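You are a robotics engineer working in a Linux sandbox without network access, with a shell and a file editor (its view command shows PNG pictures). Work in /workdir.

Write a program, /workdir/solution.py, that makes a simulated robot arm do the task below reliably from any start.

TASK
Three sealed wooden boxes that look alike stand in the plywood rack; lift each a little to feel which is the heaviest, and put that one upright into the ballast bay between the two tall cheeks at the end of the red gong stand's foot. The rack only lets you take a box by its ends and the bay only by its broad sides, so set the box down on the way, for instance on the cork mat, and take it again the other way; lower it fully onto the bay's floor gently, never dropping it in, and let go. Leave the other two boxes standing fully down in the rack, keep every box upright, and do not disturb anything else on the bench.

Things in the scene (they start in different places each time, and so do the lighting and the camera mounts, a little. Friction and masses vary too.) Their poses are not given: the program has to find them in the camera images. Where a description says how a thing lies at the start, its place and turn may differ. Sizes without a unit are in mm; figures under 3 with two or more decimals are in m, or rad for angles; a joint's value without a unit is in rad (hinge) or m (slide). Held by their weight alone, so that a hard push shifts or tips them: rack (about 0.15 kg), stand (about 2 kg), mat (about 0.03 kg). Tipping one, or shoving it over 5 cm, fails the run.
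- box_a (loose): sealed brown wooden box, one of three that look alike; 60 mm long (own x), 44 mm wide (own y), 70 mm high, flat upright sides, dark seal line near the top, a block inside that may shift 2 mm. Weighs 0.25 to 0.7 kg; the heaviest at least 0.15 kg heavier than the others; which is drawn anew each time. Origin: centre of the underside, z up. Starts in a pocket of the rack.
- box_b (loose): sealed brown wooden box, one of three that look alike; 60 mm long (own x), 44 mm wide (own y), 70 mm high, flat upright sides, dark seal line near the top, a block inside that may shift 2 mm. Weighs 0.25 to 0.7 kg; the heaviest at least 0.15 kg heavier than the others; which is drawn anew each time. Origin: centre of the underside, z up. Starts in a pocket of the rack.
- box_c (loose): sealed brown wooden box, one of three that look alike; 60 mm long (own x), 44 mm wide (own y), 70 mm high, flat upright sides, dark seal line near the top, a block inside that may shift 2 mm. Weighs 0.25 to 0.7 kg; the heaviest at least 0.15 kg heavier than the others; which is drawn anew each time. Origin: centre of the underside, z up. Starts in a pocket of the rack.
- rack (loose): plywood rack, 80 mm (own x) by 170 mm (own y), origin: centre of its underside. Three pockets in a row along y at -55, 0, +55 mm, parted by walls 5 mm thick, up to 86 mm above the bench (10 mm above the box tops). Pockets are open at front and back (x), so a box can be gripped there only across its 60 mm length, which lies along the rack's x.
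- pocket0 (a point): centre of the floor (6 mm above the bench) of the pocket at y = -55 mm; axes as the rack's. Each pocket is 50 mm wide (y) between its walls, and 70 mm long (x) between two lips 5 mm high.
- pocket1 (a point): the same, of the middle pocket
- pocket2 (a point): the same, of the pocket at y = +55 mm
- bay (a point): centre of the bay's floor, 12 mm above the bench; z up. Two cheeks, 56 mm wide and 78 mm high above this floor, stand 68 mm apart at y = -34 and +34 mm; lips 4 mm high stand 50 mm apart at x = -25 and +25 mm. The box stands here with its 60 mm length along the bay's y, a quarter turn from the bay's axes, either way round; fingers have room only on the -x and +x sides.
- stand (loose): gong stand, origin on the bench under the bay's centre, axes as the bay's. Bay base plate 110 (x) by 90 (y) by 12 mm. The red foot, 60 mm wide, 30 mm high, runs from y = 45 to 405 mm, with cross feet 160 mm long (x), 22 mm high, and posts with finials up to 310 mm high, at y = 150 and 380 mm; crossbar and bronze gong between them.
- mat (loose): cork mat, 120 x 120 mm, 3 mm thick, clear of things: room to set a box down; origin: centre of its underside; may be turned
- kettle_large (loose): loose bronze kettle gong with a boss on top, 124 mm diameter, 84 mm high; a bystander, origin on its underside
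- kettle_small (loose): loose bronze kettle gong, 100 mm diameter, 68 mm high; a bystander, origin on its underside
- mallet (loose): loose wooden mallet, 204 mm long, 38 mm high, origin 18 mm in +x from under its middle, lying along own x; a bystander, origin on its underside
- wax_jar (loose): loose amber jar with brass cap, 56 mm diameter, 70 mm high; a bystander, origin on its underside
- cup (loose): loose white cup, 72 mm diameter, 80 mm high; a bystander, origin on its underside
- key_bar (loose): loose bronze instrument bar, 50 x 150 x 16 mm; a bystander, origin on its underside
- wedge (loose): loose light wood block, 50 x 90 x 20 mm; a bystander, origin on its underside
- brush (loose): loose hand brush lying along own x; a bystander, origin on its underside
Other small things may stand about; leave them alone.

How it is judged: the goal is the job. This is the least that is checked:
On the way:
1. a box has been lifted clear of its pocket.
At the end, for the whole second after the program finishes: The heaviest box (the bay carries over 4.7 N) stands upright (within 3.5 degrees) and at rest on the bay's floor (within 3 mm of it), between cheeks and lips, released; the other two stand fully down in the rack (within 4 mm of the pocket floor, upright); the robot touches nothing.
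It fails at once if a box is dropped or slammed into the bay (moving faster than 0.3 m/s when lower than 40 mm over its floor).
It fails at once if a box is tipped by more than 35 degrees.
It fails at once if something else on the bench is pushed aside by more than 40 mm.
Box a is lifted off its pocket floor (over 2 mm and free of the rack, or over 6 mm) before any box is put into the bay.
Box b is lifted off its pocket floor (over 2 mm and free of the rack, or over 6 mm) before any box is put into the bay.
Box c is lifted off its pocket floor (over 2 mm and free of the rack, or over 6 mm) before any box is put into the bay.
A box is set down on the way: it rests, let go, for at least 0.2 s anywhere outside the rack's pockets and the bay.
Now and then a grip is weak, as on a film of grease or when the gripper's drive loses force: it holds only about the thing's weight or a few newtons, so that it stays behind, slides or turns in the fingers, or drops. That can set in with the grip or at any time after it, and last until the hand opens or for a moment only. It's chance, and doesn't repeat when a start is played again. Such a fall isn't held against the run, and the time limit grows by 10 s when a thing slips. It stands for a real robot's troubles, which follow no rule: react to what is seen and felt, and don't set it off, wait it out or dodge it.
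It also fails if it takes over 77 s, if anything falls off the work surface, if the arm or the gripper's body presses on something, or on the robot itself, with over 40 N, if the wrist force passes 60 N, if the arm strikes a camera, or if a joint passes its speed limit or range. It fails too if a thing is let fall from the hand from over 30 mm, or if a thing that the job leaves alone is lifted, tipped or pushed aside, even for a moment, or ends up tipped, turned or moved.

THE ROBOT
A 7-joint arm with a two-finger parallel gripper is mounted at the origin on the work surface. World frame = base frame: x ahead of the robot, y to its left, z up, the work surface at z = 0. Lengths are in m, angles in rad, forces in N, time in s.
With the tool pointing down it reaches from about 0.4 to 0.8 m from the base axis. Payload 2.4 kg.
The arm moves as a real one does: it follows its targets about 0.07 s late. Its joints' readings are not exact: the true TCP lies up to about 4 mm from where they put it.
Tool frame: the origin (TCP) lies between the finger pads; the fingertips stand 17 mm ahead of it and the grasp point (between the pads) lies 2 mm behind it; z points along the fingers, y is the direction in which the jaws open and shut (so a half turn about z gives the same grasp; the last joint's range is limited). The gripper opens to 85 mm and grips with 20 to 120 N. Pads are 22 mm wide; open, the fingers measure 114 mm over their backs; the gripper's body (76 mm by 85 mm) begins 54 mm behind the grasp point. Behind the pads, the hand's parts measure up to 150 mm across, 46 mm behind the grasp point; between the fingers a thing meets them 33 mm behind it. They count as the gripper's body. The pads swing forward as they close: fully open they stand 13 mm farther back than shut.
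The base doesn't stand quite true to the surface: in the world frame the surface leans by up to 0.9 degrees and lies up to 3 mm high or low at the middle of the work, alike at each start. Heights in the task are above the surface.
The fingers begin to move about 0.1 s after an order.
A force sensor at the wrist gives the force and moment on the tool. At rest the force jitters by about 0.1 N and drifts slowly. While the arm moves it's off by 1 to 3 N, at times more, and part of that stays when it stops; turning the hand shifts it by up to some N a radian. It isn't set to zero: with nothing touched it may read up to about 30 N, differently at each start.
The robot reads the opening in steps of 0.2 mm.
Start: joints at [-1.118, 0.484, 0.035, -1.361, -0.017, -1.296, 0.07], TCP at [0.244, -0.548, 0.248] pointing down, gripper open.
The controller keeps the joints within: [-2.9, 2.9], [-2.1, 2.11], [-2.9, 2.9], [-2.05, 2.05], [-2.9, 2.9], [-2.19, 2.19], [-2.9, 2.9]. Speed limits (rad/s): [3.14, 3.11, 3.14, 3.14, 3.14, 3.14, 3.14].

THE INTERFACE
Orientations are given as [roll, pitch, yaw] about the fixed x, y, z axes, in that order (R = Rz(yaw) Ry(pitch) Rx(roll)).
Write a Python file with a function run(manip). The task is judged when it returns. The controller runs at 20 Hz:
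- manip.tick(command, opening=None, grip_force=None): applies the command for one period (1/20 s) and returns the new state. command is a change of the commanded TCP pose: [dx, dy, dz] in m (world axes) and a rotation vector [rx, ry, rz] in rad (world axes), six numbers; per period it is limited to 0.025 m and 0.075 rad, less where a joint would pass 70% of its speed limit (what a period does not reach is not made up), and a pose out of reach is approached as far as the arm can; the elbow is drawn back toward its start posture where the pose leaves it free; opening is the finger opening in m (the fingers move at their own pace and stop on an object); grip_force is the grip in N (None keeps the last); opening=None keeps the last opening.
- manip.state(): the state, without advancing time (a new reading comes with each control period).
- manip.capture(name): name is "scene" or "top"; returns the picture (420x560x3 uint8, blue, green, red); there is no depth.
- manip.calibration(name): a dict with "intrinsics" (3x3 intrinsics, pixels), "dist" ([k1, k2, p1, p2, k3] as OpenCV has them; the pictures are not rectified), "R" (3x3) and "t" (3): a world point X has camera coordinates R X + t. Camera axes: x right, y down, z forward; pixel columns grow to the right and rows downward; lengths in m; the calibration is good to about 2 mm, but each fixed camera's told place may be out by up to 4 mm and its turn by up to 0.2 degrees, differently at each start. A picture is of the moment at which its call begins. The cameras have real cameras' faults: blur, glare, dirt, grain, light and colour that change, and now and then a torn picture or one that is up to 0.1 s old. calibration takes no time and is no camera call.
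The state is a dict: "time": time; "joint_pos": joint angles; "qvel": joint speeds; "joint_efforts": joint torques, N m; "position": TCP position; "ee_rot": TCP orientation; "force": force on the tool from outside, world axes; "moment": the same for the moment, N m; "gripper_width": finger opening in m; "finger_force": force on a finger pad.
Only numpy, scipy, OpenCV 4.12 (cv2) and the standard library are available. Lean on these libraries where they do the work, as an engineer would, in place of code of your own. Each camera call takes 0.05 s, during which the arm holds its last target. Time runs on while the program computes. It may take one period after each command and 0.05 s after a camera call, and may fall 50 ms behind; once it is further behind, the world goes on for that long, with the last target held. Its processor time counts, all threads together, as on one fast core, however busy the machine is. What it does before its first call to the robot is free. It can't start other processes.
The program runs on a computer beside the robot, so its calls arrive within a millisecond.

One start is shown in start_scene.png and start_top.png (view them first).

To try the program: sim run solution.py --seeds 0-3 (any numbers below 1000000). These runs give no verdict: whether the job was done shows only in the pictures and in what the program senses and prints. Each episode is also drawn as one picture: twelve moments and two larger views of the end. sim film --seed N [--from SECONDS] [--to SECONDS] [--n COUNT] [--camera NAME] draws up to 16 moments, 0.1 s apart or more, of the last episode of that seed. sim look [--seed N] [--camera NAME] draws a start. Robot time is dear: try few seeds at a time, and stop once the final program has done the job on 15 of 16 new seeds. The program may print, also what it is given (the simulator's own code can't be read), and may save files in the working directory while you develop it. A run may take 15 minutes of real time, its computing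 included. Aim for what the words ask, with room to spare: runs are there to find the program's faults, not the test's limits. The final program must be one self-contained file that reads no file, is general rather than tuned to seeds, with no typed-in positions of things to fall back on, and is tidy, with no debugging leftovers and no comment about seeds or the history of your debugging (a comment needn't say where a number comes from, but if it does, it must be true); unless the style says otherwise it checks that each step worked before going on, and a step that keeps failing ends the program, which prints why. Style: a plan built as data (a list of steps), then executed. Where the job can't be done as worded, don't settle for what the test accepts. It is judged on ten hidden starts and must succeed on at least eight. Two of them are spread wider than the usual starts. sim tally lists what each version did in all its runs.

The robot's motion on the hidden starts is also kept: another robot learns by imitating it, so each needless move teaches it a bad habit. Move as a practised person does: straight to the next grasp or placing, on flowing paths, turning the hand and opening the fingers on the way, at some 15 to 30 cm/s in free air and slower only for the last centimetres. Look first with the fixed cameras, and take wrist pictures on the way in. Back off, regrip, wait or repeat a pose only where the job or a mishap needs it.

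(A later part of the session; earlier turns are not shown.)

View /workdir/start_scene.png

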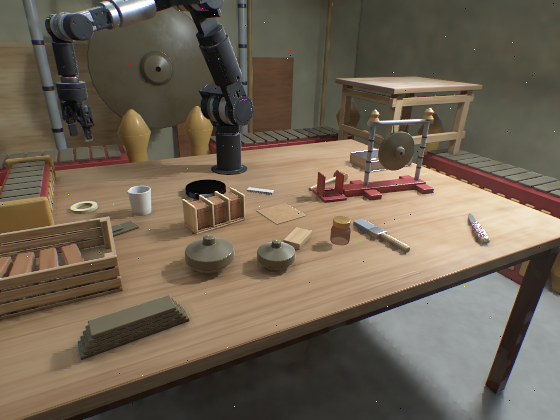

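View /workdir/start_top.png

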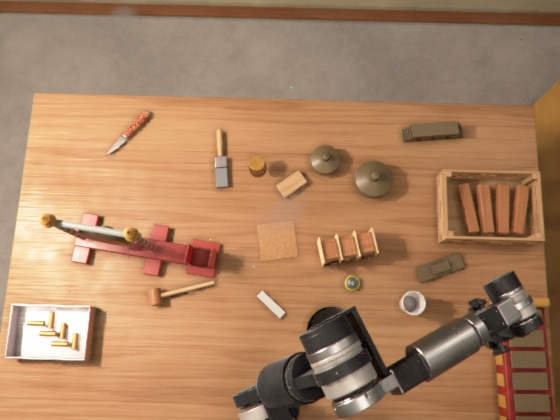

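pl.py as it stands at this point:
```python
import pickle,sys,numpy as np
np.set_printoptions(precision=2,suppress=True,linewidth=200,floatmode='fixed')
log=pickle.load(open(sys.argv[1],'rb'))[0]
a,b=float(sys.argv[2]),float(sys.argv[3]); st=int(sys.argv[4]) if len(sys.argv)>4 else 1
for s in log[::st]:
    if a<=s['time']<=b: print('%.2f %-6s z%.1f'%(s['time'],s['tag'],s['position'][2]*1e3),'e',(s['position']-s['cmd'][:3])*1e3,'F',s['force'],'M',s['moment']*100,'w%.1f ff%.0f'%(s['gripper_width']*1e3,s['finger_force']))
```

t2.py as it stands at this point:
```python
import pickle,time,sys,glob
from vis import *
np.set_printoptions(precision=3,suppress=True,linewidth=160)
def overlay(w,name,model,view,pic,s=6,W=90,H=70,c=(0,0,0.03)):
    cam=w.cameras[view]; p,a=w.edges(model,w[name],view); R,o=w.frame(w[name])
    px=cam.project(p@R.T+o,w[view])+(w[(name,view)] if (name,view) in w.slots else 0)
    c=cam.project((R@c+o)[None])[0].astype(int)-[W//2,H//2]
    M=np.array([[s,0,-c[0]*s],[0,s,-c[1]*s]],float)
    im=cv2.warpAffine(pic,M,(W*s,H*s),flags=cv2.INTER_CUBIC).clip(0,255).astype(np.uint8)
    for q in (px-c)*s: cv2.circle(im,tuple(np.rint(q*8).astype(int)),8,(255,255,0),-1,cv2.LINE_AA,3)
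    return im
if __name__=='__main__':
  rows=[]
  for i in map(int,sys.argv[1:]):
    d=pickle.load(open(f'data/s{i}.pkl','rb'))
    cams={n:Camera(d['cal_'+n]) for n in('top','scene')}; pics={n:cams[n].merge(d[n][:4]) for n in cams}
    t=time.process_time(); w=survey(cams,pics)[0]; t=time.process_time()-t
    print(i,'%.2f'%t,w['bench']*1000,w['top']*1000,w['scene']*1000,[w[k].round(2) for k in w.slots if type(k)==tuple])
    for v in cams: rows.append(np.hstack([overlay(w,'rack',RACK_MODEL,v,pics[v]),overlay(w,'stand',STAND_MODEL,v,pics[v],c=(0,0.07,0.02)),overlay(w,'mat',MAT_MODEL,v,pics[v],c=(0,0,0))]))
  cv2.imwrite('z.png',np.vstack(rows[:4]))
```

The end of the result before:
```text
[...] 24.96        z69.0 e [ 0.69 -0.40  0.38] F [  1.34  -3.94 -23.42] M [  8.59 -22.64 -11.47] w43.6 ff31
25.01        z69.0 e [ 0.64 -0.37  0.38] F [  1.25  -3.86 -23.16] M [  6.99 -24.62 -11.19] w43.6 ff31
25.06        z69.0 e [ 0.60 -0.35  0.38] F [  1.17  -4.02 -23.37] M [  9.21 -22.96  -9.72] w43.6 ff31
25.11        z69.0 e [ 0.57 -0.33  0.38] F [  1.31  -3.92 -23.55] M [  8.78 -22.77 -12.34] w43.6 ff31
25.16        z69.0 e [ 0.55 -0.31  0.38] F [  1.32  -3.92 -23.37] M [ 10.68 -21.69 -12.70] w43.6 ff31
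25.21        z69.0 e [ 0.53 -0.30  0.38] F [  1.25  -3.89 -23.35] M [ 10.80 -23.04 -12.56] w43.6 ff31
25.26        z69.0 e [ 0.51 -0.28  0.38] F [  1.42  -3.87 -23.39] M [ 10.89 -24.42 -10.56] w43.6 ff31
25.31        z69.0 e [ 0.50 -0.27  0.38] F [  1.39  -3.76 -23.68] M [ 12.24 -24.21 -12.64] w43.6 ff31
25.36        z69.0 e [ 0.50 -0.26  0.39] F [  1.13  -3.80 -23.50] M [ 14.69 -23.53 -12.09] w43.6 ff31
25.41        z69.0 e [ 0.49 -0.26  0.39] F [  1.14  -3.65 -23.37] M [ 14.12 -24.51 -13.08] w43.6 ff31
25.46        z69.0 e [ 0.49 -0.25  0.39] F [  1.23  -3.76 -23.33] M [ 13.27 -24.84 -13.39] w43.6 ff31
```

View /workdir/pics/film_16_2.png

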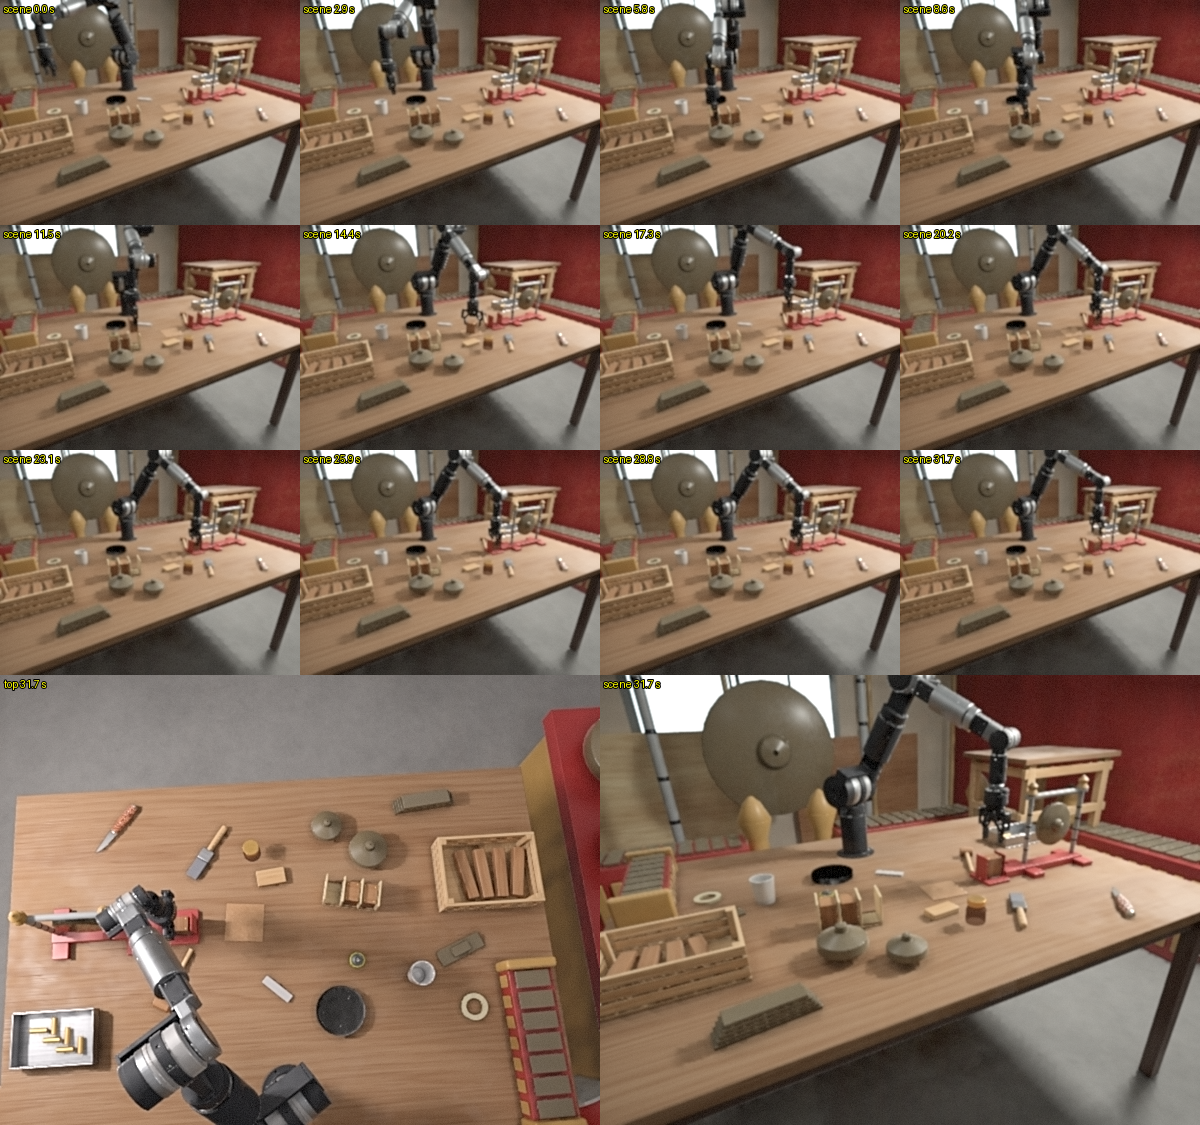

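```bash
cd /workdir; python3 pl.py logs/216430450.pkl 3.7 13 | grep -v '/move ' | cut -c1-150; python3 pl.py logs/216418291.pkl 8.5 17 | grep 'bearing z' | awk 'NR%3==0'; sim film --seed 1 --from 3.9 --to 5.4 --n 4 --camera scene
```

```text
3.89 weigh/take/grip z59.5 e [-0.09 -0.02  0.65] F [  6.89  11.73 -20.86] M [46.46 -6.07 11.49] w85.0 ff0
3.94 weigh/take/grip z59.1 e [-0.08 -0.06  0.24] F [  6.79  11.82 -20.43] M [48.60 -7.45 14.27] w85.0 ff0
3.99 weigh/take/grip z59.0 e [-0.01 -0.18  0.24] F [  6.86  11.91 -20.13] M [49.28 -6.26 12.70] w79.5 ff0
4.04 weigh/take/grip z59.1 e [ 0.01 -0.26  0.25] F [  6.97  11.78 -19.82] M [49.81 -6.29 13.56] w72.8 ff0
4.09 weigh/take/grip z59.0 e [ 0.02 -0.32  0.24] F [  6.86  11.81 -19.91] M [49.93 -6.93 11.87] w65.8 ff0
4.14 weigh/take/grip z59.2 e [-0.01 -0.36  0.39] F [  1.93  14.14 -19.13] M [81.69 63.44 10.21] w59.6 ff34
4.19 weigh/take/grip z59.2 e [ 0.17 -0.43  0.37] F [  6.29  12.33 -14.13] M [68.33 31.13 10.66] w59.6 ff37
4.24 weigh  z59.2 e [ 0.17 -0.43 -0.42] F [  5.74  12.46 -16.21] M [64.94 35.10 12.92] w59.6 ff37
4.29 weigh  z59.3 e [ 0.14 -0.39 -2.59] F [  6.88  11.91 -24.17] M [52.28 -8.67 14.25] w59.6 ff36
4.34 weigh  z60.1 e [-0.28 -0.10 -4.36] F [  6.89  11.54 -24.35] M [50.93 -8.11 12.09] w59.6 ff36
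4.39 weigh  z61.9 e [-1.05  0.30 -5.16] F [  6.45  11.94 -24.10] M [52.53 -3.79 11.64] w59.6 ff36
4.44 weigh  z64.6 e [-1.35  0.44 -4.78] F [  6.70  11.69 -23.85] M [52.71 -5.78 12.04] w59.6 ff36
4.49 weigh  z67.6 e [-0.95  0.25 -2.59] F [  6.73  12.10 -23.50] M [52.04 -5.74 11.96] w59.6 ff36
4.54 weigh  z69.9 e [-0.25 -0.16 -0.32] F [  7.08  11.81 -23.05] M [48.35 -7.07 12.55] w59.6 ff36
4.59 weigh  z70.8 e [ 0.19 -0.39  0.65] F [  7.21  11.60 -23.36] M [49.81 -9.72 13.96] w59.6 ff36
4.64 weigh  z70.9 e [ 0.17 -0.36  0.68] F [  6.85  11.63 -23.93] M [50.10 -5.46 12.87] w59.6 ff36
4.69 weigh  z70.9 e [ 0.15 -0.32  0.70] F [  6.76  11.63 -23.57] M [50.50 -3.47 11.41] w59.6 ff36
4.74 weigh  z70.9 e [ 0.16 -0.32  0.68] F [  6.73  11.64 -23.62] M [50.56 -5.37 12.36] w59.6 ff36
4.79 weigh  z70.8 e [ 0.17 -0.33  0.67] F [  6.72  11.60 -23.77] M [51.88 -3.23 12.63] w59.6 ff36
4.84 weigh  z70.8 e [ 0.19 -0.34  0.67] F [  6.78  11.80 -23.66] M [50.27 -5.77 12.70] w59.6 ff36
4.89 weigh/seat/lower/carry z70.8 e [ 0.21 -0.36  1.54] F [  6.88  11.69 -23.80] M [51.26 -4.71 13.54] w59.6 ff36
4.94 weigh/seat/lower/carry z70.7 e [ 0.23 -0.40  3.87] F [  6.69  11.81 -22.83] M [51.28 -2.83 14.37] w59.6 ff36
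4.99 weigh/seat/lower/carry z69.6 e [ 0.77 -0.66  5.53] F [  7.20  11.51 -22.77] M [50.44 -4.75 14.08] w59.6 ff36
5.04 weigh/seat/lower/carry z67.3 e [ 1.32 -0.88  5.27] F [  7.12  11.15 -23.36] M [ 49.56 -10.78  13.75] w59.6 ff36
5.09 weigh/seat/lower/carry z64.5 e [ 1.01 -0.73  3.29] F [  6.87  11.64 -24.21] M [47.44 -8.32 14.14] w59.6 ff36
5.14 weigh/seat/lower/carry z62.2 e [ 0.34 -0.41  1.79] F [  6.21  11.48 -24.62] M [52.00 -5.60 12.62] w59.6 ff36
5.19 weigh/seat/lower/carry z60.8 e [ 0.01 -0.26  1.18] F [  6.58  11.33 -23.77] M [51.29 -3.58 11.26] w59.6 ff36
5.24 weigh/seat/lower/carry z60.0 e [ 0.06 -0.30  1.17] F [  6.85  11.44 -23.44] M [50.17 -6.32 14.08] w59.6 ff36
5.29 weigh/seat/lower/carry z59.4 e [ 0.21 -0.38  1.37] F [  6.93  11.49 -23.37] M [52.32 -7.51 12.98] w59.6 ff36
5.34 weigh/seat/lower/carry z59.2 e [ 0.27 -0.42  1.97] F [  6.04  13.44 -11.09] M [91.50 44.33  9.46] w59.6 ff37
5.39 weigh/seat/lower/carry z59.2 e [ 0.28 -0.42  0.40] F [  5.37  13.44 -12.24] M [89.81 54.26  9.31] w59.6 ff37
5.44 weigh/seat/lower/carry z59.2 e [ 0.28 -0.41  0.40] F [  5.03  13.07 -13.92] M [80.92 52.74  6.72] w59.6 ff37
5.49 weigh/take/release z59.2 e [ 0.28 -0.41  0.41] F [  5.16  13.16 -14.06] M [84.34 56.12  7.28] w59.6 ff37
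5.54 weigh/take/release z59.2 e [ 0.28 -0.41  0.41] F [  5.19  13.09 -14.04] M [84.08 55.24  9.39] w59.6 ff37
5.59 weigh/take/release z59.1 e [ 0.38 -0.48  0.34] F [  6.95  11.62 -19.60] M [ 48.17 -10.10  13.09] w65.4 ff0
5.64 weigh/take/release z59.0 e [ 0.33 -0.51  0.27] F [  6.77  11.70 -20.36] M [47.88 -5.82 12.20] w72.4 ff0
5.69 weigh/take/release z59.0 e [ 0.32 -0.52  0.25] F [  6.77  11.66 -20.09] M [48.84 -5.92 13.80] w79.0 ff0
6.89 weigh/take/grip z58.2 e [-0.29  0.56 -0.74] F [  6.88  11.55 -20.13] M [46.92 -6.50 13.08] w85.0 ff0
6.94 weigh/take/grip z58.1 e [-0.22  0.28 -0.77] F [  7.02  11.72 -19.56] M [48.04 -9.15 12.12] w85.0 ff0
6.99 weigh/take/grip z58.1 e [-0.26  0.11 -0.80] F [  6.97  11.76 -19.94] M [49.03 -6.91 13.33] w79.5 ff0
7.04 weigh/take/grip z58.1 e [-0.30  0.01 -0.80] F [  6.81  11.80 -19.99] M [48.17 -6.06 13.56] w72.8 ff0
7.09 weigh/take/grip z58.2 e [-0.30 -0.06 -0.75] F [  6.67  11.84 -20.08] M [47.31 -5.74 13.63] w65.8 ff0
7.14 weigh/take/grip z58.5 e [-0.03 -0.18 -0.42] F [  6.80  11.98 -21.83] M [59.09 20.37 11.43] w59.6 ff35
7.19 weigh/take/grip z58.5 e [-0.09 -0.17 -0.41] F [  7.03  12.31 -22.87] M [61.96  0.02 10.46] w59.6 ff35
7.24 weigh  z58.5 e [-0.09 -0.17 -1.12] F [  6.82  11.98 -24.45] M [54.74 -2.59 13.33] w59.6 ff35
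7.29 weigh  z58.7 e [-0.11 -0.15 -3.04] F [  7.06  11.78 -26.96] M [ 51.60 -12.23  13.47] w59.6 ff35
7.34 weigh  z59.7 e [-0.63 -0.05 -4.48] F [  7.34  11.43 -26.78] M [ 52.16 -10.20  13.34] w59.6 ff35
7.39 weigh  z61.7 e [-1.42  0.08 -4.99] F [  6.42  12.05 -26.21] M [56.62 -3.91 12.62] w59.6 ff35
7.44 weigh  z64.5 e [-1.63 -0.05 -4.33] F [  6.22  12.10 -26.57] M [53.36 -1.81 12.86] w59.6 ff35
7.49 weigh  z67.4 e [-1.12 -0.37 -2.11] F [  6.64  11.83 -25.33] M [52.74 -3.86 12.36] w59.6 ff35
7.54 weigh  z69.5 e [-0.34 -0.69  0.03] F [  7.18  12.00 -25.39] M [51.47 -9.35 13.48] w59.6 ff35
7.59 weigh  z70.4 e [ 0.11 -0.86  0.89] F [  7.17  11.61 -25.72] M [ 50.18 -11.11  12.60] w59.6 ff35
7.64 weigh  z70.4 e [ 0.05 -0.84  0.89] F [  6.74  11.83 -26.55] M [54.33 -4.21 10.75] w59.6 ff35
7.69 weigh  z70.4 e [-0.03 -0.84  0.92] F [  7.07  11.85 -26.20] M [52.75 -6.07 13.24] w59.6 ff35
7.74 weigh  z70.4 e [-0.04 -0.84  0.92] F [  6.91  11.76 -26.14] M [50.26 -6.66 13.01] w59.6 ff35
7.79 weigh  z70.4 e [-0.05 -0.83  0.91] F [  6.90  11.81 -26.47] M [51.66 -6.48 13.25] w59.6 ff35
7.84 weigh  z70.4 e [-0.05 -0.83  0.91] F [  6.97  11.73 -26.27] M [54.00 -6.99 14.15] w59.6 ff35
7.89 weigh/seat/lower/carry z70.4 e [-0.05 -0.84  1.79] F [  7.02  11.72 -26.17] M [53.38 -7.86 12.62] w59.6 ff35
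7.94 weigh/seat/lower/carry z70.1 e [-0.09 -0.82  3.95] F [  6.43  11.98 -25.31] M [54.58 -0.56 14.54] w59.6 ff35
7.99 weigh/seat/lower/carry z68.8 e [ 0.41 -0.92  5.37] F [  6.20  11.40 -25.52] M [51.92 -2.55 14.26] w59.6 ff35
8.04 weigh/seat/lower/carry z66.5 e [ 1.19 -1.05  5.09] F [  7.24  11.66 -25.83] M [ 50.43 -13.37  15.04] w59.6 ff35
8.09 weigh/seat/lower/carry z63.7 e [ 1.09 -0.94  3.18] F [  7.13  11.80 -26.17] M [ 50.64 -11.53  11.82] w59.6 ff35
8.14 weigh/seat/lower/carry z61.4 e [ 0.40 -0.69  1.73] F [  6.44  11.55 -26.43] M [53.81 -4.06 10.61] w59.6 ff35
8.19 weigh/seat/lower/carry z60.0 e [-0.03 -0.53  1.12] F [  6.63  11.89 -26.19] M [52.48 -3.15 12.48] w59.6 ff35
8.24 weigh/seat/lower/carry z59.2 e [-0.01 -0.50  1.10] F [  6.73  11.64 -25.92] M [53.11 -5.23 10.89] w59.6 ff35
8.29 weigh/seat/lower/carry z58.6 e [ 0.15 -0.52  1.31] F [  6.99  11.65 -26.01] M [51.12 -6.07 11.70] w59.6 ff35
8.34 weigh/seat/lower/carry z58.5 e [ 0.21 -0.53  1.95] F [  5.56  13.02 -13.75] M [80.39 50.79 11.12] w59.6 ff37
8.39 weigh/seat/lower/carry z58.5 e [ 0.22 -0.53  0.40] F [  5.18  12.82 -14.25] M [78.69 58.31 11.85] w59.6 ff36
8.44 weigh/seat/lower/carry z58.5 e [ 0.21 -0.53  0.40] F [  5.09  12.98 -14.46] M [78.24 57.15 13.87] w59.6 ff36
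8.49 weigh/take/release z58.5 e [ 0.21 -0.53  0.40] F [  5.35  12.86 -14.53] M [79.45 58.56 12.57] w59.6 ff36
8.54 weigh/take/release z58.5 e [ 0.21 -0.53  0.40] F [  5.31  12.93 -14.35] M [79.31 56.73 11.60] w59.6 ff36
8.59 weigh/take/release z58.5 e [ 0.44 -0.64  0.39] F [  7.22  11.42 -19.39] M [46.36 -9.14 13.99] w65.4 ff0
8.64 weigh/take/release z58.4 e [ 0.45 -0.67  0.32] F [  6.52  11.49 -20.27] M [49.91 -5.18 13.82] w72.4 ff0
8.69 weigh/take/release z58.4 e [ 0.45 -0.70  0.32] F [  6.70  11.65 -20.11] M [47.37 -6.56 12.19] w79.0 ff0
9.89 weigh/take/grip z58.3 e [-0.36  0.51 -0.71] F [  6.51  11.51 -20.55] M [47.53 -5.19 13.76] w85.0 ff0
9.94 weigh/take/grip z58.3 e [-0.28  0.25 -0.75] F [  7.03  11.70 -19.68] M [48.00 -7.77 12.94] w85.0 ff0
9.99 weigh/take/grip z58.2 e [-0.31  0.07 -0.77] F [  6.71  11.72 -20.00] M [48.81 -6.13 11.21] w79.5 ff0
10.04 weigh/take/grip z58.2 e [-0.35 -0.03 -0.77] F [  6.65  11.66 -19.97] M [48.70 -5.31 14.22] w72.8 ff0
10.09 weigh/take/grip z58.3 e [-0.36 -0.11 -0.73] F [  6.77  11.63 -19.86] M [47.71 -5.47 11.91] w65.8 ff0
10.14 weigh/take/grip z58.6 e [-0.29 -0.20 -0.45] F [  4.08  12.19 -19.69] M [52.46 33.56 12.74] w59.6 ff34
10.19 weigh/take/grip z58.7 e [-0.18 -0.25 -0.35] F [  6.23  11.89 -22.16] M [50.96  2.24 14.38] w59.6 ff35
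10.24 weigh  z58.6 e [-0.17 -0.22 -1.11] F [  6.97  11.70 -22.98] M [52.35 -7.38 11.12] w59.6 ff35
10.29 weigh  z58.9 e [-0.18 -0.25 -2.94] F [  7.18  11.31 -23.62] M [49.88 -8.95 12.62] w59.6 ff35
10.34 weigh  z60.1 e [-0.70 -0.18 -4.25] F [  7.05  11.29 -23.30] M [46.47 -8.88 11.66] w59.6 ff35
10.39 weigh  z62.4 e [-1.13 -0.17 -4.46] F [  6.78  11.87 -23.18] M [ 50.26 -10.06  13.39] w59.6 ff31
10.44 weigh  z65.4 e [-0.94 -0.31 -3.57] F [  6.04  12.25 -23.15] M [51.95  3.03 11.09] w59.4 ff42
10.49 weigh  z68.3 e [-0.38 -0.51 -1.40] F [  6.90  11.30 -22.77] M [50.84 -7.91 13.50] w59.4 ff42
10.54 weigh  z70.2 e [ 0.20 -0.68  0.51] F [  7.28  11.45 -22.38] M [48.28 -5.91 14.14] w59.4 ff42
10.59 weigh  z70.8 e [ 0.45 -0.74  1.13] F [  7.15  11.67 -22.65] M [51.26 -9.01 14.36] w59.4 ff42
10.64 weigh  z70.8 e [ 0.33 -0.72  1.10] F [  6.68  11.41 -23.43] M [51.16 -4.67 13.09] w59.4 ff42
10.69 weigh  z70.7 e [ 0.30 -0.61  1.08] F [  6.89  11.69 -23.15] M [50.52 -6.88 13.38] w59.4 ff42
10.74 weigh  z70.8 e [ 0.30 -0.54  1.09] F [  6.94  11.49 -23.05] M [50.39 -6.83 11.51] w59.4 ff42
10.79 weigh  z70.7 e [ 0.28 -0.52  1.08] F [  6.77  11.64 -23.14] M [51.35 -6.90 13.60] w59.4 ff42
10.84 weigh  z70.8 e [ 0.21 -0.65  1.09] F [  6.86  11.54 -23.27] M [50.29 -5.99 13.81] w59.4 ff42
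10.89 weigh/seat/lower/carry z70.7 e [ 0.17 -0.74  1.96] F [  6.90  11.55 -22.77] M [50.78 -6.63 11.86] w59.4 ff42
10.94 weigh/seat/lower/carry z70.3 e [ 0.06 -0.79  3.98] F [  6.62  11.54 -22.64] M [52.15 -2.16 13.06] w59.4 ff42
10.99 weigh/seat/lower/carry z68.9 e [ 0.56 -0.94  5.29] F [  6.62  11.67 -22.77] M [49.40 -5.47 12.06] w59.4 ff42
11.04 weigh/seat/lower/carry z66.4 e [ 1.20 -1.07  4.91] F [  7.41  11.36 -22.68] M [49.55 -9.80 12.96] w59.4 ff42
11.09 weigh/seat/lower/carry z64.3 e [ 1.17 -0.90  3.62] F [ 4.45 15.65  6.69] M [ 99.66 131.55  -0.64] w59.4 ff46
11.14 weigh/seat/lower/carry z64.3 e [ 1.17 -0.90  0.42] F [ 4.69 14.50  1.65] M [ 77.43 106.07   4.21] w59.4 ff45
11.19 weigh/seat/lower/carry z64.6 e [ 1.09 -1.11  0.68] F [  5.90  11.53 -19.03] M [40.85 23.31 10.68] w59.4 ff43
11.24 weigh/seat/bearing z64.6 e [ 1.09 -1.11  0.99] F [  6.27  11.70 -19.72] M [44.31 18.66  9.05] w59.4 ff43
11.29 weigh/seat/bearing z64.6 e [ 1.07 -1.10  1.27] F [  7.41  11.63 -18.23] M [42.45 -5.46 13.40] w59.4 ff43
11.34 weigh/seat/bearing z64.5 e [ 1.05 -1.09  1.55] F [  8.28  11.88 -17.16] M [ 42.77 -23.92  13.82] w59.4 ff43
11.39 weigh/seat/bearing z64.5 e [ 1.06 -1.07  1.83] F [  8.03  12.13 -14.83] M [ 48.27 -11.68  14.24] w59.4 ff43
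11.44 weigh/seat/bearing z64.5 e [ 1.06 -1.05  1.80] F [  8.01  12.52 -12.73] M [53.54 -8.17 11.68] w59.4 ff43
11.49 weigh/seat/bearing z64.5 e [ 1.06 -1.05  1.80] F [  7.89  12.67 -12.21] M [55.23 -1.74 12.88] w59.4 ff43
11.54 weigh/seat/bearing z64.5 e [ 1.06 -1.05  1.80] F [  7.95  12.68 -12.35] M [54.88 -3.13 13.69] w59.4 ff43
11.59 weigh/seat/bearing/move_blind z64.5 e [ 1.05 -1.06 -1.98] F [  8.22  12.39 -13.70] M [ 47.71 -11.76  13.94] w59.4 ff43
11.64 weigh/seat/bearing/move_blind z64.9 e [ 0.35 -0.96 -1.60] F [  6.70  11.09 -22.78] M [45.54 -8.31 12.86] w59.4 ff42
11.69 weigh/seat/bearing/move_blind z65.3 e [-0.29 -0.69 -1.20] F [  6.39  11.72 -22.91] M [51.49 -1.55 13.75] w59.4 ff42
11.74 weigh/seat/bearing/move_blind z65.4 e [-0.34 -0.70 -1.10] F [  6.97  11.47 -23.17] M [50.18 -7.40 12.63] w59.4 ff42
11.79 weigh/seat/bearing/move_blind z65.4 e [-0.34 -0.69 -1.10] F [  7.09  11.56 -23.39] M [49.11 -8.40 13.83] w59.4 ff42
11.84 weigh/seat/nudge z65.4 e [-0.92 -0.57 -1.10] F [  6.94  11.49 -23.09] M [49.66 -7.63 13.73] w59.4 ff42
11.89 weigh/seat/nudge z65.4 e [-1.67 -0.45 -1.10] F [  7.21  11.28 -23.35] M [49.40 -8.71 14.03] w59.4 ff42
11.94 weigh/seat/nudge z65.6 e [-2.14 -0.34 -0.86] F [  6.85  11.88 -23.39] M [52.95 -3.83 11.82] w59.4 ff42
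11.99 weigh/seat/nudge z66.3 e [-1.91 -0.44 -0.18] F [  6.81  11.63 -23.19] M [50.72 -5.81 12.52] w59.4 ff42
12.04 weigh/seat/nudge z67.0 e [-1.36 -0.56  0.55] F [  6.84  11.57 -23.13] M [49.59 -6.32 12.09] w59.4 ff42
12.09 weigh/seat/nudge z67.5 e [-0.97 -0.68  0.97] F [  7.19  11.70 -22.97] M [47.82 -7.67 12.92] w59.4 ff42
12.14 weigh/seat/nudge z67.5 e [-0.34 -0.83  1.05] F [  7.08  11.59 -23.19] M [48.85 -7.53 13.08] w59.4 ff42
12.19 weigh/seat/nudge z67.4 e [-0.09 -0.89  0.91] F [  7.01  11.60 -23.17] M [50.44 -8.92 13.21] w59.4 ff42
12.24 weigh/seat/lower/carry z67.2 e [-0.12 -0.85  1.52] F [  6.83  11.70 -23.16] M [49.32 -6.03 13.45] w59.4 ff42
12.29 weigh/seat/lower/carry z66.6 e [-0.18 -0.73  3.43] F [  6.44  11.83 -22.61] M [53.06 -0.88 14.51] w59.4 ff42
12.34 weigh/seat/lower/carry z65.3 e [ 0.27 -0.72  3.88] F [  6.81  11.86 -22.73] M [50.51 -4.41 13.26] w59.4 ff42
12.39 weigh/seat/lower/carry z64.2 e [ 0.70 -0.62  3.67] F [ 3.64 16.61  7.33] M [108.19 136.23   1.23] w59.4 ff46
12.44 weigh/seat/lower/carry z64.3 e [ 0.70 -0.61  0.44] F [ 3.60 14.85  0.03] M [ 77.70 120.39  -2.05] w59.4 ff45
12.49 weigh/seat/lower/carry z64.5 e [ 0.65 -0.76  0.65] F [  5.08  11.45 -17.74] M [36.76 47.53  8.02] w59.4 ff43
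12.54 weigh/seat/bearing z64.5 e [ 0.70 -0.72  0.97] F [  6.31  10.90 -19.10] M [23.28 19.79 14.18] w59.4 ff43
12.59 weigh/seat/bearing z64.5 e [ 0.70 -0.72  1.27] F [  6.18  11.08 -19.10] M [25.66 17.10 13.42] w59.4 ff43
12.64 weigh/seat/bearing z64.5 e [ 0.70 -0.74  1.57] F [  6.44  11.12 -18.61] M [31.43 16.71 13.67] w59.4 ff43
12.69 weigh/seat/bearing z64.5 e [ 0.70 -0.71  1.83] F [  6.21  11.63 -15.76] M [36.90 29.25 11.32] w59.4 ff43
12.74 weigh/seat/bearing z64.4 e [ 0.70 -0.68  2.10] F [  5.94  12.16 -12.91] M [44.76 44.12  9.36] w59.4 ff43
12.79 weigh/seat/bearing z64.4 e [ 0.70 -0.67  2.08] F [  5.78  12.64 -11.62] M [50.26 51.63 10.03] w59.4 ff43
12.84 weigh/seat/bearing z64.4 e [ 0.70 -0.67  2.08] F [  5.73  12.55 -11.48] M [49.99 52.51  7.72] w59.4 ff43
12.89 weigh/seat/bearing z64.4 e [ 0.70 -0.68  2.08] F [  5.66  12.53 -11.53] M [50.75 52.77  7.96] w59.4 ff43
12.94 weigh/seat/bearing/move_blind z64.4 e [ 0.70 -0.67 -1.99] F [  6.06  12.29 -12.64] M [43.86 44.68  8.10] w59.4 ff43
12.99 weigh/seat/bearing/move_blind z64.8 e [ 0.42 -0.64 -1.59] F [  6.78  11.10 -23.13] M [46.16 -5.28 14.29] w59.4 ff42
9.34 weigh/seat/bearing z60.0 e [ 0.26 -0.38  0.32] F [ -0.59 -10.49  -0.92] M [ 4.45 58.64  0.11] w59.6 ff39
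10.49 weigh/seat/bearing z60.0 e [ 0.15 -0.91  1.37] F [ -2.75 -11.42  -1.20] M [-21.43 107.31  -0.50] w59.6 ff39
10.64 weigh/seat/bearing z60.0 e [ 0.16 -0.91  1.96] F [ -3.93 -10.95   1.21] M [-11.34 138.50  -1.56] w59.6 ff39
11.79 weigh/seat/bearing z60.0 e [ 0.67 -0.16  0.79] F [ -2.46 -11.12  -1.74] M [-11.13 106.22   1.92] w59.6 ff39
11.94 weigh/seat/bearing z60.0 e [ 0.67 -0.16  1.68] F [ -2.34 -11.03  -1.37] M [-8.54 99.76  0.42] w59.6 ff39
12.09 weigh/seat/bearing z59.9 e [ 0.66 -0.14  1.93] F [ -3.20 -10.29   3.54] M [ -2.36 124.91  -0.99] w59.6 ff39
13.24 weigh/seat/bearing z60.0 e [ 0.34 -0.56  0.48] F [ -2.53 -11.43  -1.07] M [-17.19 104.51   0.61] w59.6 ff39
14.39 weigh/seat/bearing z60.0 e [ 0.68 -0.23  1.08] F [ -2.34 -11.42  -1.67] M [-19.40 101.72   3.70] w59.6 ff39
14.54 weigh/seat/bearing z59.9 e [ 0.67 -0.21  1.64] F [ -2.58 -10.82   2.41] M [-15.13 108.71  -0.37] w59.6 ff39
picture: /workdir/pics/part_0_1.png
```

```bash
cd /workdir; python3 pl.py logs/216437967.pkl 11 21 2| cut -c1-150; cat > t5.py <<'E'
from t2 import *
import copy
rows=[]
for fn in sys.argv[1:]:
    log,pics,cal,dev=pickle.load(open(fn,'rb'))
    cams={n:Camera(cal[n]) for n in cal}
    P={n:cams[n].merge([p for v,k,p in pics if v==n and k==0]) for n in cams}
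    w=survey(cams,P)[0]
    later=[(k,p) for v,k,p in pics if k>0 and v=='scene'][-3:]
    s=log[later[0][0]-1]; pic=cams['scene'].merge([p for k,p in later])
    w0=copy.deepcopy(w)
    w.add('box',np.r_[s['position'][:2],s['cmd'][3]],[.0005,.0005,.005]); a=overlay(w,'box',HELD_BOX_MODEL,'scene',pic,s=8,W=60,H=60)
    sc=w.observe('box',HELD_BOX_MODEL,'scene',pic,edge_map(pic),4.5)
    print(sc,w['box']-np.r_[s['position'][:2],s['cmd'][3]],w[('box','scene')],w['bench']*1e3,w['top']*1e3,w['scene']*1e3)
    if dev: print('err before',(w0.point('stand',[0,0,.012])[:2]-dev['c'])*1e3,'after',(w.point('stand',[0,0,.012])[:2]-dev['c'])*1e3)
    rows.append(np.hstack([a,overlay(w,'box',HELD_BOX_MODEL,'scene',pic,s=8,W=60,H=60),overlay(w,'stand',STAND_MODEL,'top',P['top'],s=8,W=60,H=60),overlay(w,'stand',STAND_MODEL,'scene',P['scene'],s=8,W=60,H=60)]))
cv2.imwrite('z.png',np.vstack(rows))
E
python3 t5.py logs/216437967.pkl
```

View /workdir/z.png

```text
11.06 move_to_mat/lower/carry z71.3 e [-0.93 -0.71 -5.57] F [ -0.69  -4.64 -24.26] M [  1.85 -27.96   6.87] w59.6 ff34
11.16 move_to_mat/lower/carry z80.1 e [ -1.39  -0.44 -10.73] F [ -0.82  -4.28 -24.47] M [  1.95 -25.75   5.10] w59.6 ff34
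11.26 move_to_mat/lower/carry z97.7 e [ -0.91  -0.63 -14.01] F [ -0.36  -4.55 -24.32] M [  0.34 -29.10   6.00] w59.6 ff34
11.36 move_to_mat/lower/carry z121.6 e [ -0.73  -0.91 -14.81] F [ -1.15  -5.23 -23.88] M [  0.73 -24.10   9.46] w59.6 ff34
11.46 move_to_mat/lower/carry z146.0 e [ 0.90 -4.53 -8.45] F [ -0.12  -5.39 -21.41] M [-12.02 -29.34   6.81] w59.6 ff34
11.56 move_to_mat/lower/carry z161.7 e [ 2.80 -9.97 -2.33] F [ -0.14  -6.31 -21.88] M [-19.48 -28.18   7.38] w59.6 ff34
11.66 move_to_mat/lower/carry z167.9 e [  4.45 -14.32   1.69] F [ -0.03  -5.82 -21.81] M [-15.10 -31.78   6.55] w59.6 ff34
11.76 move_to_mat/lower/carry z167.0 e [  3.88 -16.48   0.85] F [  0.01  -4.60 -22.74] M [ -6.12 -28.95   7.11] w59.6 ff34
11.86 move_to_mat/lower/carry z166.3 e [  3.37 -15.98   0.09] F [ -0.30  -5.36 -22.90] M [  5.58 -25.58   6.59] w59.6 ff34
11.96 move_to_mat/lower/carry z166.5 e [  3.41 -15.30   0.33] F [ -0.54  -4.34 -21.94] M [  9.13 -27.44   8.53] w59.6 ff34
12.06 move_to_mat/lower/carry z166.7 e [  3.47 -15.22   0.53] F [ -0.50  -4.42 -23.17] M [  9.05 -27.59   7.60] w59.6 ff34
12.16 move_to_mat/lower/carry z166.7 e [  3.41 -15.26   0.56] F [ -0.27  -4.09 -23.31] M [ 10.05 -25.68   7.86] w59.6 ff34
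12.26 move_to_mat/lower/carry z166.8 e [  3.37 -15.32   0.57] F [  0.22  -5.23 -23.06] M [ 11.49 -25.15   6.30] w59.6 ff34
12.36 move_to_mat/lower/carry z166.8 e [  3.33 -15.39   0.59] F [ -0.61  -4.15 -22.91] M [ 14.85 -24.49   7.07] w59.6 ff34
12.46 move_to_mat/lower/carry z166.8 e [  3.29 -15.39   0.87] F [ -0.01  -5.26 -22.69] M [ 14.71 -23.73   6.58] w59.6 ff34
12.56 move_to_mat/lower/carry z165.3 e [  3.12 -12.99   5.45] F [ -0.46  -4.28 -21.66] M [ 24.77 -19.36   6.32] w59.6 ff34
12.66 move_to_mat/lower/carry z157.8 e [ 2.29 -7.00 11.42] F [ -0.63  -3.38 -21.13] M [ 36.90 -15.03   6.39] w59.6 ff34
12.76 move_to_mat/lower/carry z142.1 e [ 1.36 -2.07 15.68] F [ -0.03  -4.22 -21.20] M [ 23.14 -20.37   6.58] w59.6 ff34
12.86 move_to_mat/lower/carry z120.7 e [-0.31  2.74 14.66] F [ -0.67  -2.04 -22.78] M [ 34.04 -15.07   5.75] w59.6 ff34
12.96 move_to_mat/lower/carry z100.8 e [-1.24  2.77  9.90] F [ -0.12  -4.70 -23.98] M [ 21.12 -18.54   7.14] w59.6 ff34
13.06 move_to_mat/lower/carry z87.4 e [-1.38  1.60  4.82] F [ -0.44  -4.49 -24.02] M [ 19.68 -17.64   5.66] w59.6 ff34
13.16 move_to_mat/lower/carry z81.0 e [-0.31  0.56  3.90] F [ -0.28  -4.47 -23.10] M [ 19.78 -21.76   5.02] w59.6 ff34
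13.26 move_to_mat/lower/carry z76.4 e [0.73 0.10 4.76] F [ -0.23  -3.68 -22.46] M [ 20.58 -24.01   5.18] w59.6 ff34
13.36 move_to_mat/lower/carry z70.8 e [ 0.62 -0.08  4.61] F [ -0.33  -4.37 -22.97] M [ 20.20 -20.94   5.75] w59.6 ff34
13.46 move_to_mat/lower/carry z64.8 e [ 0.35 -0.23  4.12] F [ -0.40  -4.63 -22.66] M [ 20.33 -20.56   6.77] w59.6 ff34
13.56 move_to_mat/lower/carry z59.5 e [ 0.02 -0.35  1.65] F [ -0.39  -4.36 -23.43] M [ 19.48 -20.83   5.96] w59.6 ff34
13.66 move_to_mat/lower/carry z57.1 e [-0.32 -0.44  0.83] F [ -0.27  -4.36 -22.97] M [ 19.43 -19.91   6.41] w59.6 ff34
13.76 move_to_mat/lower/carry z55.7 e [-0.40 -0.47  1.11] F [ -0.31  -4.55 -22.90] M [ 20.49 -21.59   6.85] w59.6 ff34
13.86 move_to_mat/lower/carry z55.6 e [-0.30 -0.54  0.44] F [-3.28 -4.84 -9.78] M [29.26 33.22  7.72] w59.6 ff35
13.96 regrip/release z55.6 e [-0.34 -0.49  0.51] F [ -0.30  -4.37 -19.38] M [ 21.61 -23.90   4.55] w59.6 ff34
14.06 regrip/release z55.6 e [-0.08 -0.49  0.51] F [ -0.33  -4.56 -16.95] M [ 17.53 -21.79   5.58] w65.4 ff0
14.16 regrip/release z55.8 e [ 0.37 -0.37  0.63] F [ -0.20  -4.38 -16.96] M [ 17.81 -23.45   6.66] w79.0 ff0
14.26 regrip/move z55.7 e [ 0.42 -0.42  0.55] F [ -0.49  -4.28 -17.02] M [ 14.91 -23.72   5.32] w85.0 ff0
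14.36 regrip/move z55.6 e [ 0.99 -0.47  0.37] F [ -0.25  -4.71 -17.06] M [ 17.46 -22.29   5.53] w85.0 ff0
14.46 regrip/move z55.2 e [ 0.94 -0.09 -0.08] F [ -0.54  -4.11 -17.18] M [ 20.29 -19.31   5.31] w85.0 ff0
14.56 regrip/move z55.1 e [ 0.63  0.21 -0.19] F [ -0.68  -3.99 -17.42] M [ 22.75 -19.21   6.41] w85.0 ff0
14.66 regrip/move z55.2 e [ 0.66  0.08 -0.14] F [ -0.26  -3.57 -16.54] M [ 25.90 -14.83   2.51] w85.0 ff0
14.76 regrip/move z55.3 e [ 0.70  0.00 -0.13] F [ -0.61  -4.17 -16.85] M [ 26.84 -11.74   3.78] w85.0 ff0
14.86 regrip/move z55.3 e [ 0.74  0.02 -0.15] F [ -0.45  -3.93 -17.20] M [27.02 -8.57  4.15] w85.0 ff0
14.96 regrip/move z55.4 e [ 0.83  0.06 -0.16] F [ -1.17  -4.63 -16.94] M [29.81 -8.44  0.14] w85.0 ff0
15.06 regrip/move z55.4 e [ 0.94  0.11 -0.17] F [ -0.74  -4.43 -16.83] M [29.59 -4.17 -0.50] w85.0 ff0
15.16 regrip/move z55.5 e [ 1.07  0.18 -0.18] F [ -0.69  -3.72 -17.10] M [30.32 -0.85 -1.66] w85.0 ff0
15.26 regrip/move z55.5 e [ 1.23  0.27 -0.19] F [ -1.38  -3.66 -17.27] M [29.99  3.40 -1.31] w85.0 ff0
15.36 regrip/move z55.6 e [ 1.20  0.26 -0.19] F [ -0.96  -3.43 -16.66] M [30.07  5.06 -3.53] w85.0 ff0
15.46 regrip/move z55.6 e [ 1.15  0.33 -0.20] F [ -0.86  -4.05 -17.02] M [25.05  9.36 -4.48] w85.0 ff0
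15.56 regrip/move z55.6 e [ 1.06  0.56 -0.20] F [ -0.92  -3.93 -16.98] M [26.79 10.57 -3.98] w85.0 ff0
15.66 regrip/grip z55.5 e [ 0.41  0.22 -0.34] F [ -0.69  -3.84 -17.26] M [26.60 12.51 -3.82] w85.0 ff0
15.76 regrip/grip z55.7 e [ 0.01 -0.52 -0.08] F [ -0.70  -3.82 -17.05] M [26.05 10.97 -3.20] w72.8 ff0
15.86 regrip/grip z56.4 e [ 0.35 -0.56  0.61] F [ -0.72  -3.87 -17.01] M [25.56 11.29 -4.35] w58.5 ff0
15.96 regrip/grip z57.2 e [ 1.06 -1.11  1.33] F [-2.25 -2.47  6.02] M [101.46  60.30  -2.05] w43.7 ff24
16.21 move_to_bay/seat/lower/carry z57.2 e [ 1.03 -0.84  0.22] F [  0.75  -6.90 -11.35] M [-22.48 -10.58  -8.14] w43.7 ff31
16.31 move_to_bay/seat/lower/carry z57.8 e [-1.02 -0.24 -5.79] F [ -0.67  -3.45 -23.94] M [30.51 14.54 -2.76] w43.6 ff31
16.41 move_to_bay/seat/lower/carry z65.8 e [ -2.66  -0.57 -11.67] F [ -0.76  -4.30 -24.73] M [26.02 14.66 -3.70] w43.6 ff31
16.51 move_to_bay/seat/lower/carry z83.3 e [ -1.62  -0.34 -14.88] F [ -0.33  -4.54 -23.80] M [28.28  7.41 -4.15] w43.6 ff31
16.61 move_to_bay/seat/lower/carry z107.2 e [ -1.37  -0.24 -17.88] F [ -0.71  -3.86 -24.16] M [28.51 12.17 -4.01] w43.6 ff31
16.71 move_to_bay/seat/lower/carry z134.8 e [ -0.55  -3.69 -14.09] F [ -1.45  -5.28 -22.49] M [14.74 11.59 -5.10] w43.6 ff31
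16.81 move_to_bay/seat/lower/carry z157.0 e [ 0.93 -9.31 -6.94] F [ -0.50  -5.79 -21.21] M [10.62  9.89 -4.24] w43.6 ff31
16.91 move_to_bay/seat/lower/carry z169.3 e [  1.09 -14.62  -2.33] F [ -0.21  -6.57 -20.13] M [ 5.71 10.71 -2.48] w43.6 ff31
17.01 move_to_bay/seat/lower/carry z174.2 e [  0.94 -17.37   1.78] F [  0.31  -5.09 -22.22] M [14.97 18.16 -5.23] w43.6 ff31
17.11 move_to_bay/seat/lower/carry z174.4 e [  0.53 -16.53   1.97] F [ -0.74  -3.12 -23.12] M [25.12 19.41 -4.78] w43.6 ff31
17.21 move_to_bay/seat/lower/carry z173.8 e [  0.07 -16.18   1.32] F [ -1.71  -3.52 -23.57] M [20.73 23.04 -6.08] w43.6 ff31
17.31 move_to_bay/seat/lower/carry z173.6 e [  0.09 -16.22   1.19] F [ -0.60  -3.89 -22.37] M [15.35 22.72 -9.23] w43.6 ff31
17.41 move_to_bay/seat/lower/carry z173.6 e [  0.09 -14.89   1.17] F [ -0.92  -2.94 -22.79] M [18.72 23.25 -4.81] w43.6 ff31
17.51 move_to_bay/seat/lower/carry z173.5 e [ -0.15 -10.31   1.33] F [ -0.92  -3.16 -23.56] M [23.70 24.48 -5.99] w43.6 ff31
17.61 move_to_bay/seat/lower/carry z171.7 e [-0.16 -5.08  5.68] F [ -0.08  -2.62 -20.85] M [28.86 19.80 -6.85] w43.6 ff31
17.71 move_to_bay/seat/lower/carry z163.9 e [-0.64  0.29  7.67] F [ -1.25  -3.40 -23.53] M [25.34 29.19 -7.72] w43.6 ff31
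17.81 move_to_bay/seat/lower/carry z154.6 e [-0.25  0.93  4.44] F [ -0.90  -3.38 -23.46] M [11.43 26.97 -8.06] w43.6 ff31
17.91 move_to_bay/seat/lower/carry z148.4 e [ 0.49 -1.32  3.73] F [ -1.07  -4.68 -22.72] M [ 2.66 23.77 -8.17] w43.6 ff31
18.01 move_to_bay/seat/lower/carry z143.4 e [ 0.75 -1.17  4.10] F [ -1.14  -4.24 -22.51] M [ 8.12 22.82 -7.04] w43.6 ff31
18.11 move_to_bay/seat/lower/carry z137.8 e [ 0.57 -0.75  4.06] F [ -0.92  -3.69 -22.85] M [ 9.05 24.81 -5.43] w43.6 ff31
18.21 move_to_bay/seat/lower/carry z132.1 e [ 0.35 -0.59  3.81] F [ -0.74  -4.24 -22.95] M [ 7.13 25.69 -5.48] w43.6 ff31
18.31 move_to_bay/seat/lower/carry z126.5 e [ 0.24 -0.50  3.64] F [ -0.69  -3.78 -22.62] M [ 5.93 27.61 -6.29] w43.6 ff31
18.41 move_to_bay/seat/lower/carry z120.9 e [ 0.18 -0.41  3.57] F [ -0.87  -3.90 -22.81] M [ 7.11 25.99 -4.91] w43.6 ff31
18.51 move_to_bay/seat/lower/carry z115.4 e [ 0.15 -0.36  3.53] F [ -0.70  -3.57 -23.32] M [ 7.71 25.32 -4.40] w43.6 ff31
18.61 move_to_bay/seat/lower/carry z110.0 e [ 0.13 -0.33  3.51] F [ -1.15  -4.17 -22.92] M [ 7.76 24.99 -4.89] w43.6 ff31
18.71 move_to_bay/seat/lower/carry z104.5 e [ 0.12 -0.32  3.50] F [ -0.96  -3.82 -22.68] M [ 7.81 26.34 -7.44] w43.6 ff31
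18.81 move_to_bay/seat/lower/carry z99.0 e [ 0.11 -0.32  3.50] F [ -0.78  -3.97 -22.62] M [ 6.85 25.72 -7.02] w43.6 ff31
18.91 move_to_bay/seat/lower/carry z93.5 e [ 0.11 -0.31  3.50] F [ -0.69  -4.05 -23.10] M [ 6.62 25.47 -7.88] w43.6 ff31
19.01 move_to_bay/seat/lower/carry z88.1 e [ 0.11 -0.31  3.49] F [ -1.04  -3.92 -23.19] M [ 6.57 25.66 -4.63] w43.6 ff31
19.11 move_to_bay/seat/lower/carry z82.6 e [ 0.12 -0.31  3.49] F [ -0.62  -4.11 -22.61] M [ 7.25 23.96 -6.41] w43.6 ff31
19.21 move_to_bay/seat/lower/carry z77.1 e [ 0.11 -0.31  3.49] F [ -1.12  -3.94 -22.62] M [ 8.49 24.87 -7.50] w43.6 ff31
19.31 move_to_bay/seat/lower/carry z71.8 e [ 0.06 -0.34  2.59] F [ -0.87  -4.08 -23.11] M [ 7.52 24.88 -5.82] w43.6 ff31
19.41 move_to_bay/seat/lower/carry z70.3 e [ 0.09 -0.35  0.40] F [-3.50 -4.93 -3.33] M [ -6.97 125.29  -4.29] w43.6 ff34
19.51 move_to_bay/seat/bearing z70.5 e [ 0.00 -0.40  0.61] F [ -1.08  -3.98 -12.25] M [14.56 53.71 -7.65] w43.6 ff33
19.61 move_to_bay/seat/bearing z70.6 e [-0.04 -0.44  0.71] F [ -0.54  -3.70 -15.68] M [23.94 29.38 -7.55] w43.6 ff32
19.71 move_to_bay/seat/bearing/move_blind z71.0 e [-0.43 -0.54 -1.65] F [ -1.10  -4.25 -22.90] M [ 7.71 27.49 -7.64] w43.6 ff31
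19.81 move_to_bay/seat/bearing/move_blind z71.6 e [-0.71 -0.69 -1.01] F [ -1.04  -3.92 -23.04] M [ 5.50 27.43 -6.67] w43.6 ff31
19.91 move_to_bay/seat/nudge z72.3 e [-0.77 -0.51 -0.26] F [ -1.27  -4.07 -23.32] M [ 9.20 27.34 -6.28] w43.6 ff31
20.01 move_to_bay/seat/nudge z73.0 e [-0.69 -0.34  0.39] F [ -1.19  -4.22 -23.03] M [ 9.23 26.01 -8.56] w43.6 ff31
20.11 move_to_bay/seat/nudge z73.1 e [-0.43 -0.27  0.49] F [ -1.10  -3.99 -23.12] M [ 7.22 27.13 -6.86] w43.6 ff31
20.21 move_to_bay/seat/nudge z73.0 e [ 0.02 -0.35  0.36] F [ -1.05  -3.95 -23.12] M [ 7.05 25.17 -5.86] w43.6 ff31
20.31 move_to_bay/seat/lower/carry z72.8 e [ 0.23 -0.39  1.04] F [ -0.90  -3.99 -22.69] M [ 7.54 23.40 -5.59] w43.6 ff31
20.41 move_to_bay/seat/lower/carry z71.1 e [-0.02 -0.52  2.39] F [ -1.00  -4.13 -22.95] M [ 5.40 26.84 -5.78] w43.6 ff31
20.51 move_to_bay/seat/lower/carry z68.4 e [-0.03 -0.42  1.23] F [ -1.28  -3.92 -23.21] M [ 7.95 24.78 -6.44] w43.6 ff31
20.61 move_to_bay/seat/lower/carry z66.8 e [-0.10 -0.52  1.17] F [ -2.85  -5.27 -12.63] M [ 6.86 64.83 -1.72] w43.6 ff33
20.71 move_to_bay/seat/lower/carry z66.9 e [ 0.16 -0.32  0.50] F [ -0.95  -4.07 -21.60] M [ 6.92 27.42 -6.50] w43.6 ff32
20.81 move_to_bay/seat/lower/carry z66.8 e [ 0.16 -0.38  0.37] F [ -2.24  -4.64 -16.66] M [13.21 53.22 -4.41] w43.6 ff32
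20.91 move_to_bay/seat/lower/carry z66.8 e [ 0.19 -0.34  0.88] F [ -1.38  -4.49 -18.62] M [10.31 30.23 -7.43] w43.6 ff32
1.353169 [-0.  0. -0.] [ 0.083 -0.196] [-1.555  0.493  0.952] [-1.512 -0.389  0.191  2.553  0.404  2.798] [ 3.026 -4.82   0.889  2.041 -0.461 -1.218]
err before [-4.097  8.514] after [-3.038  3.417]
```

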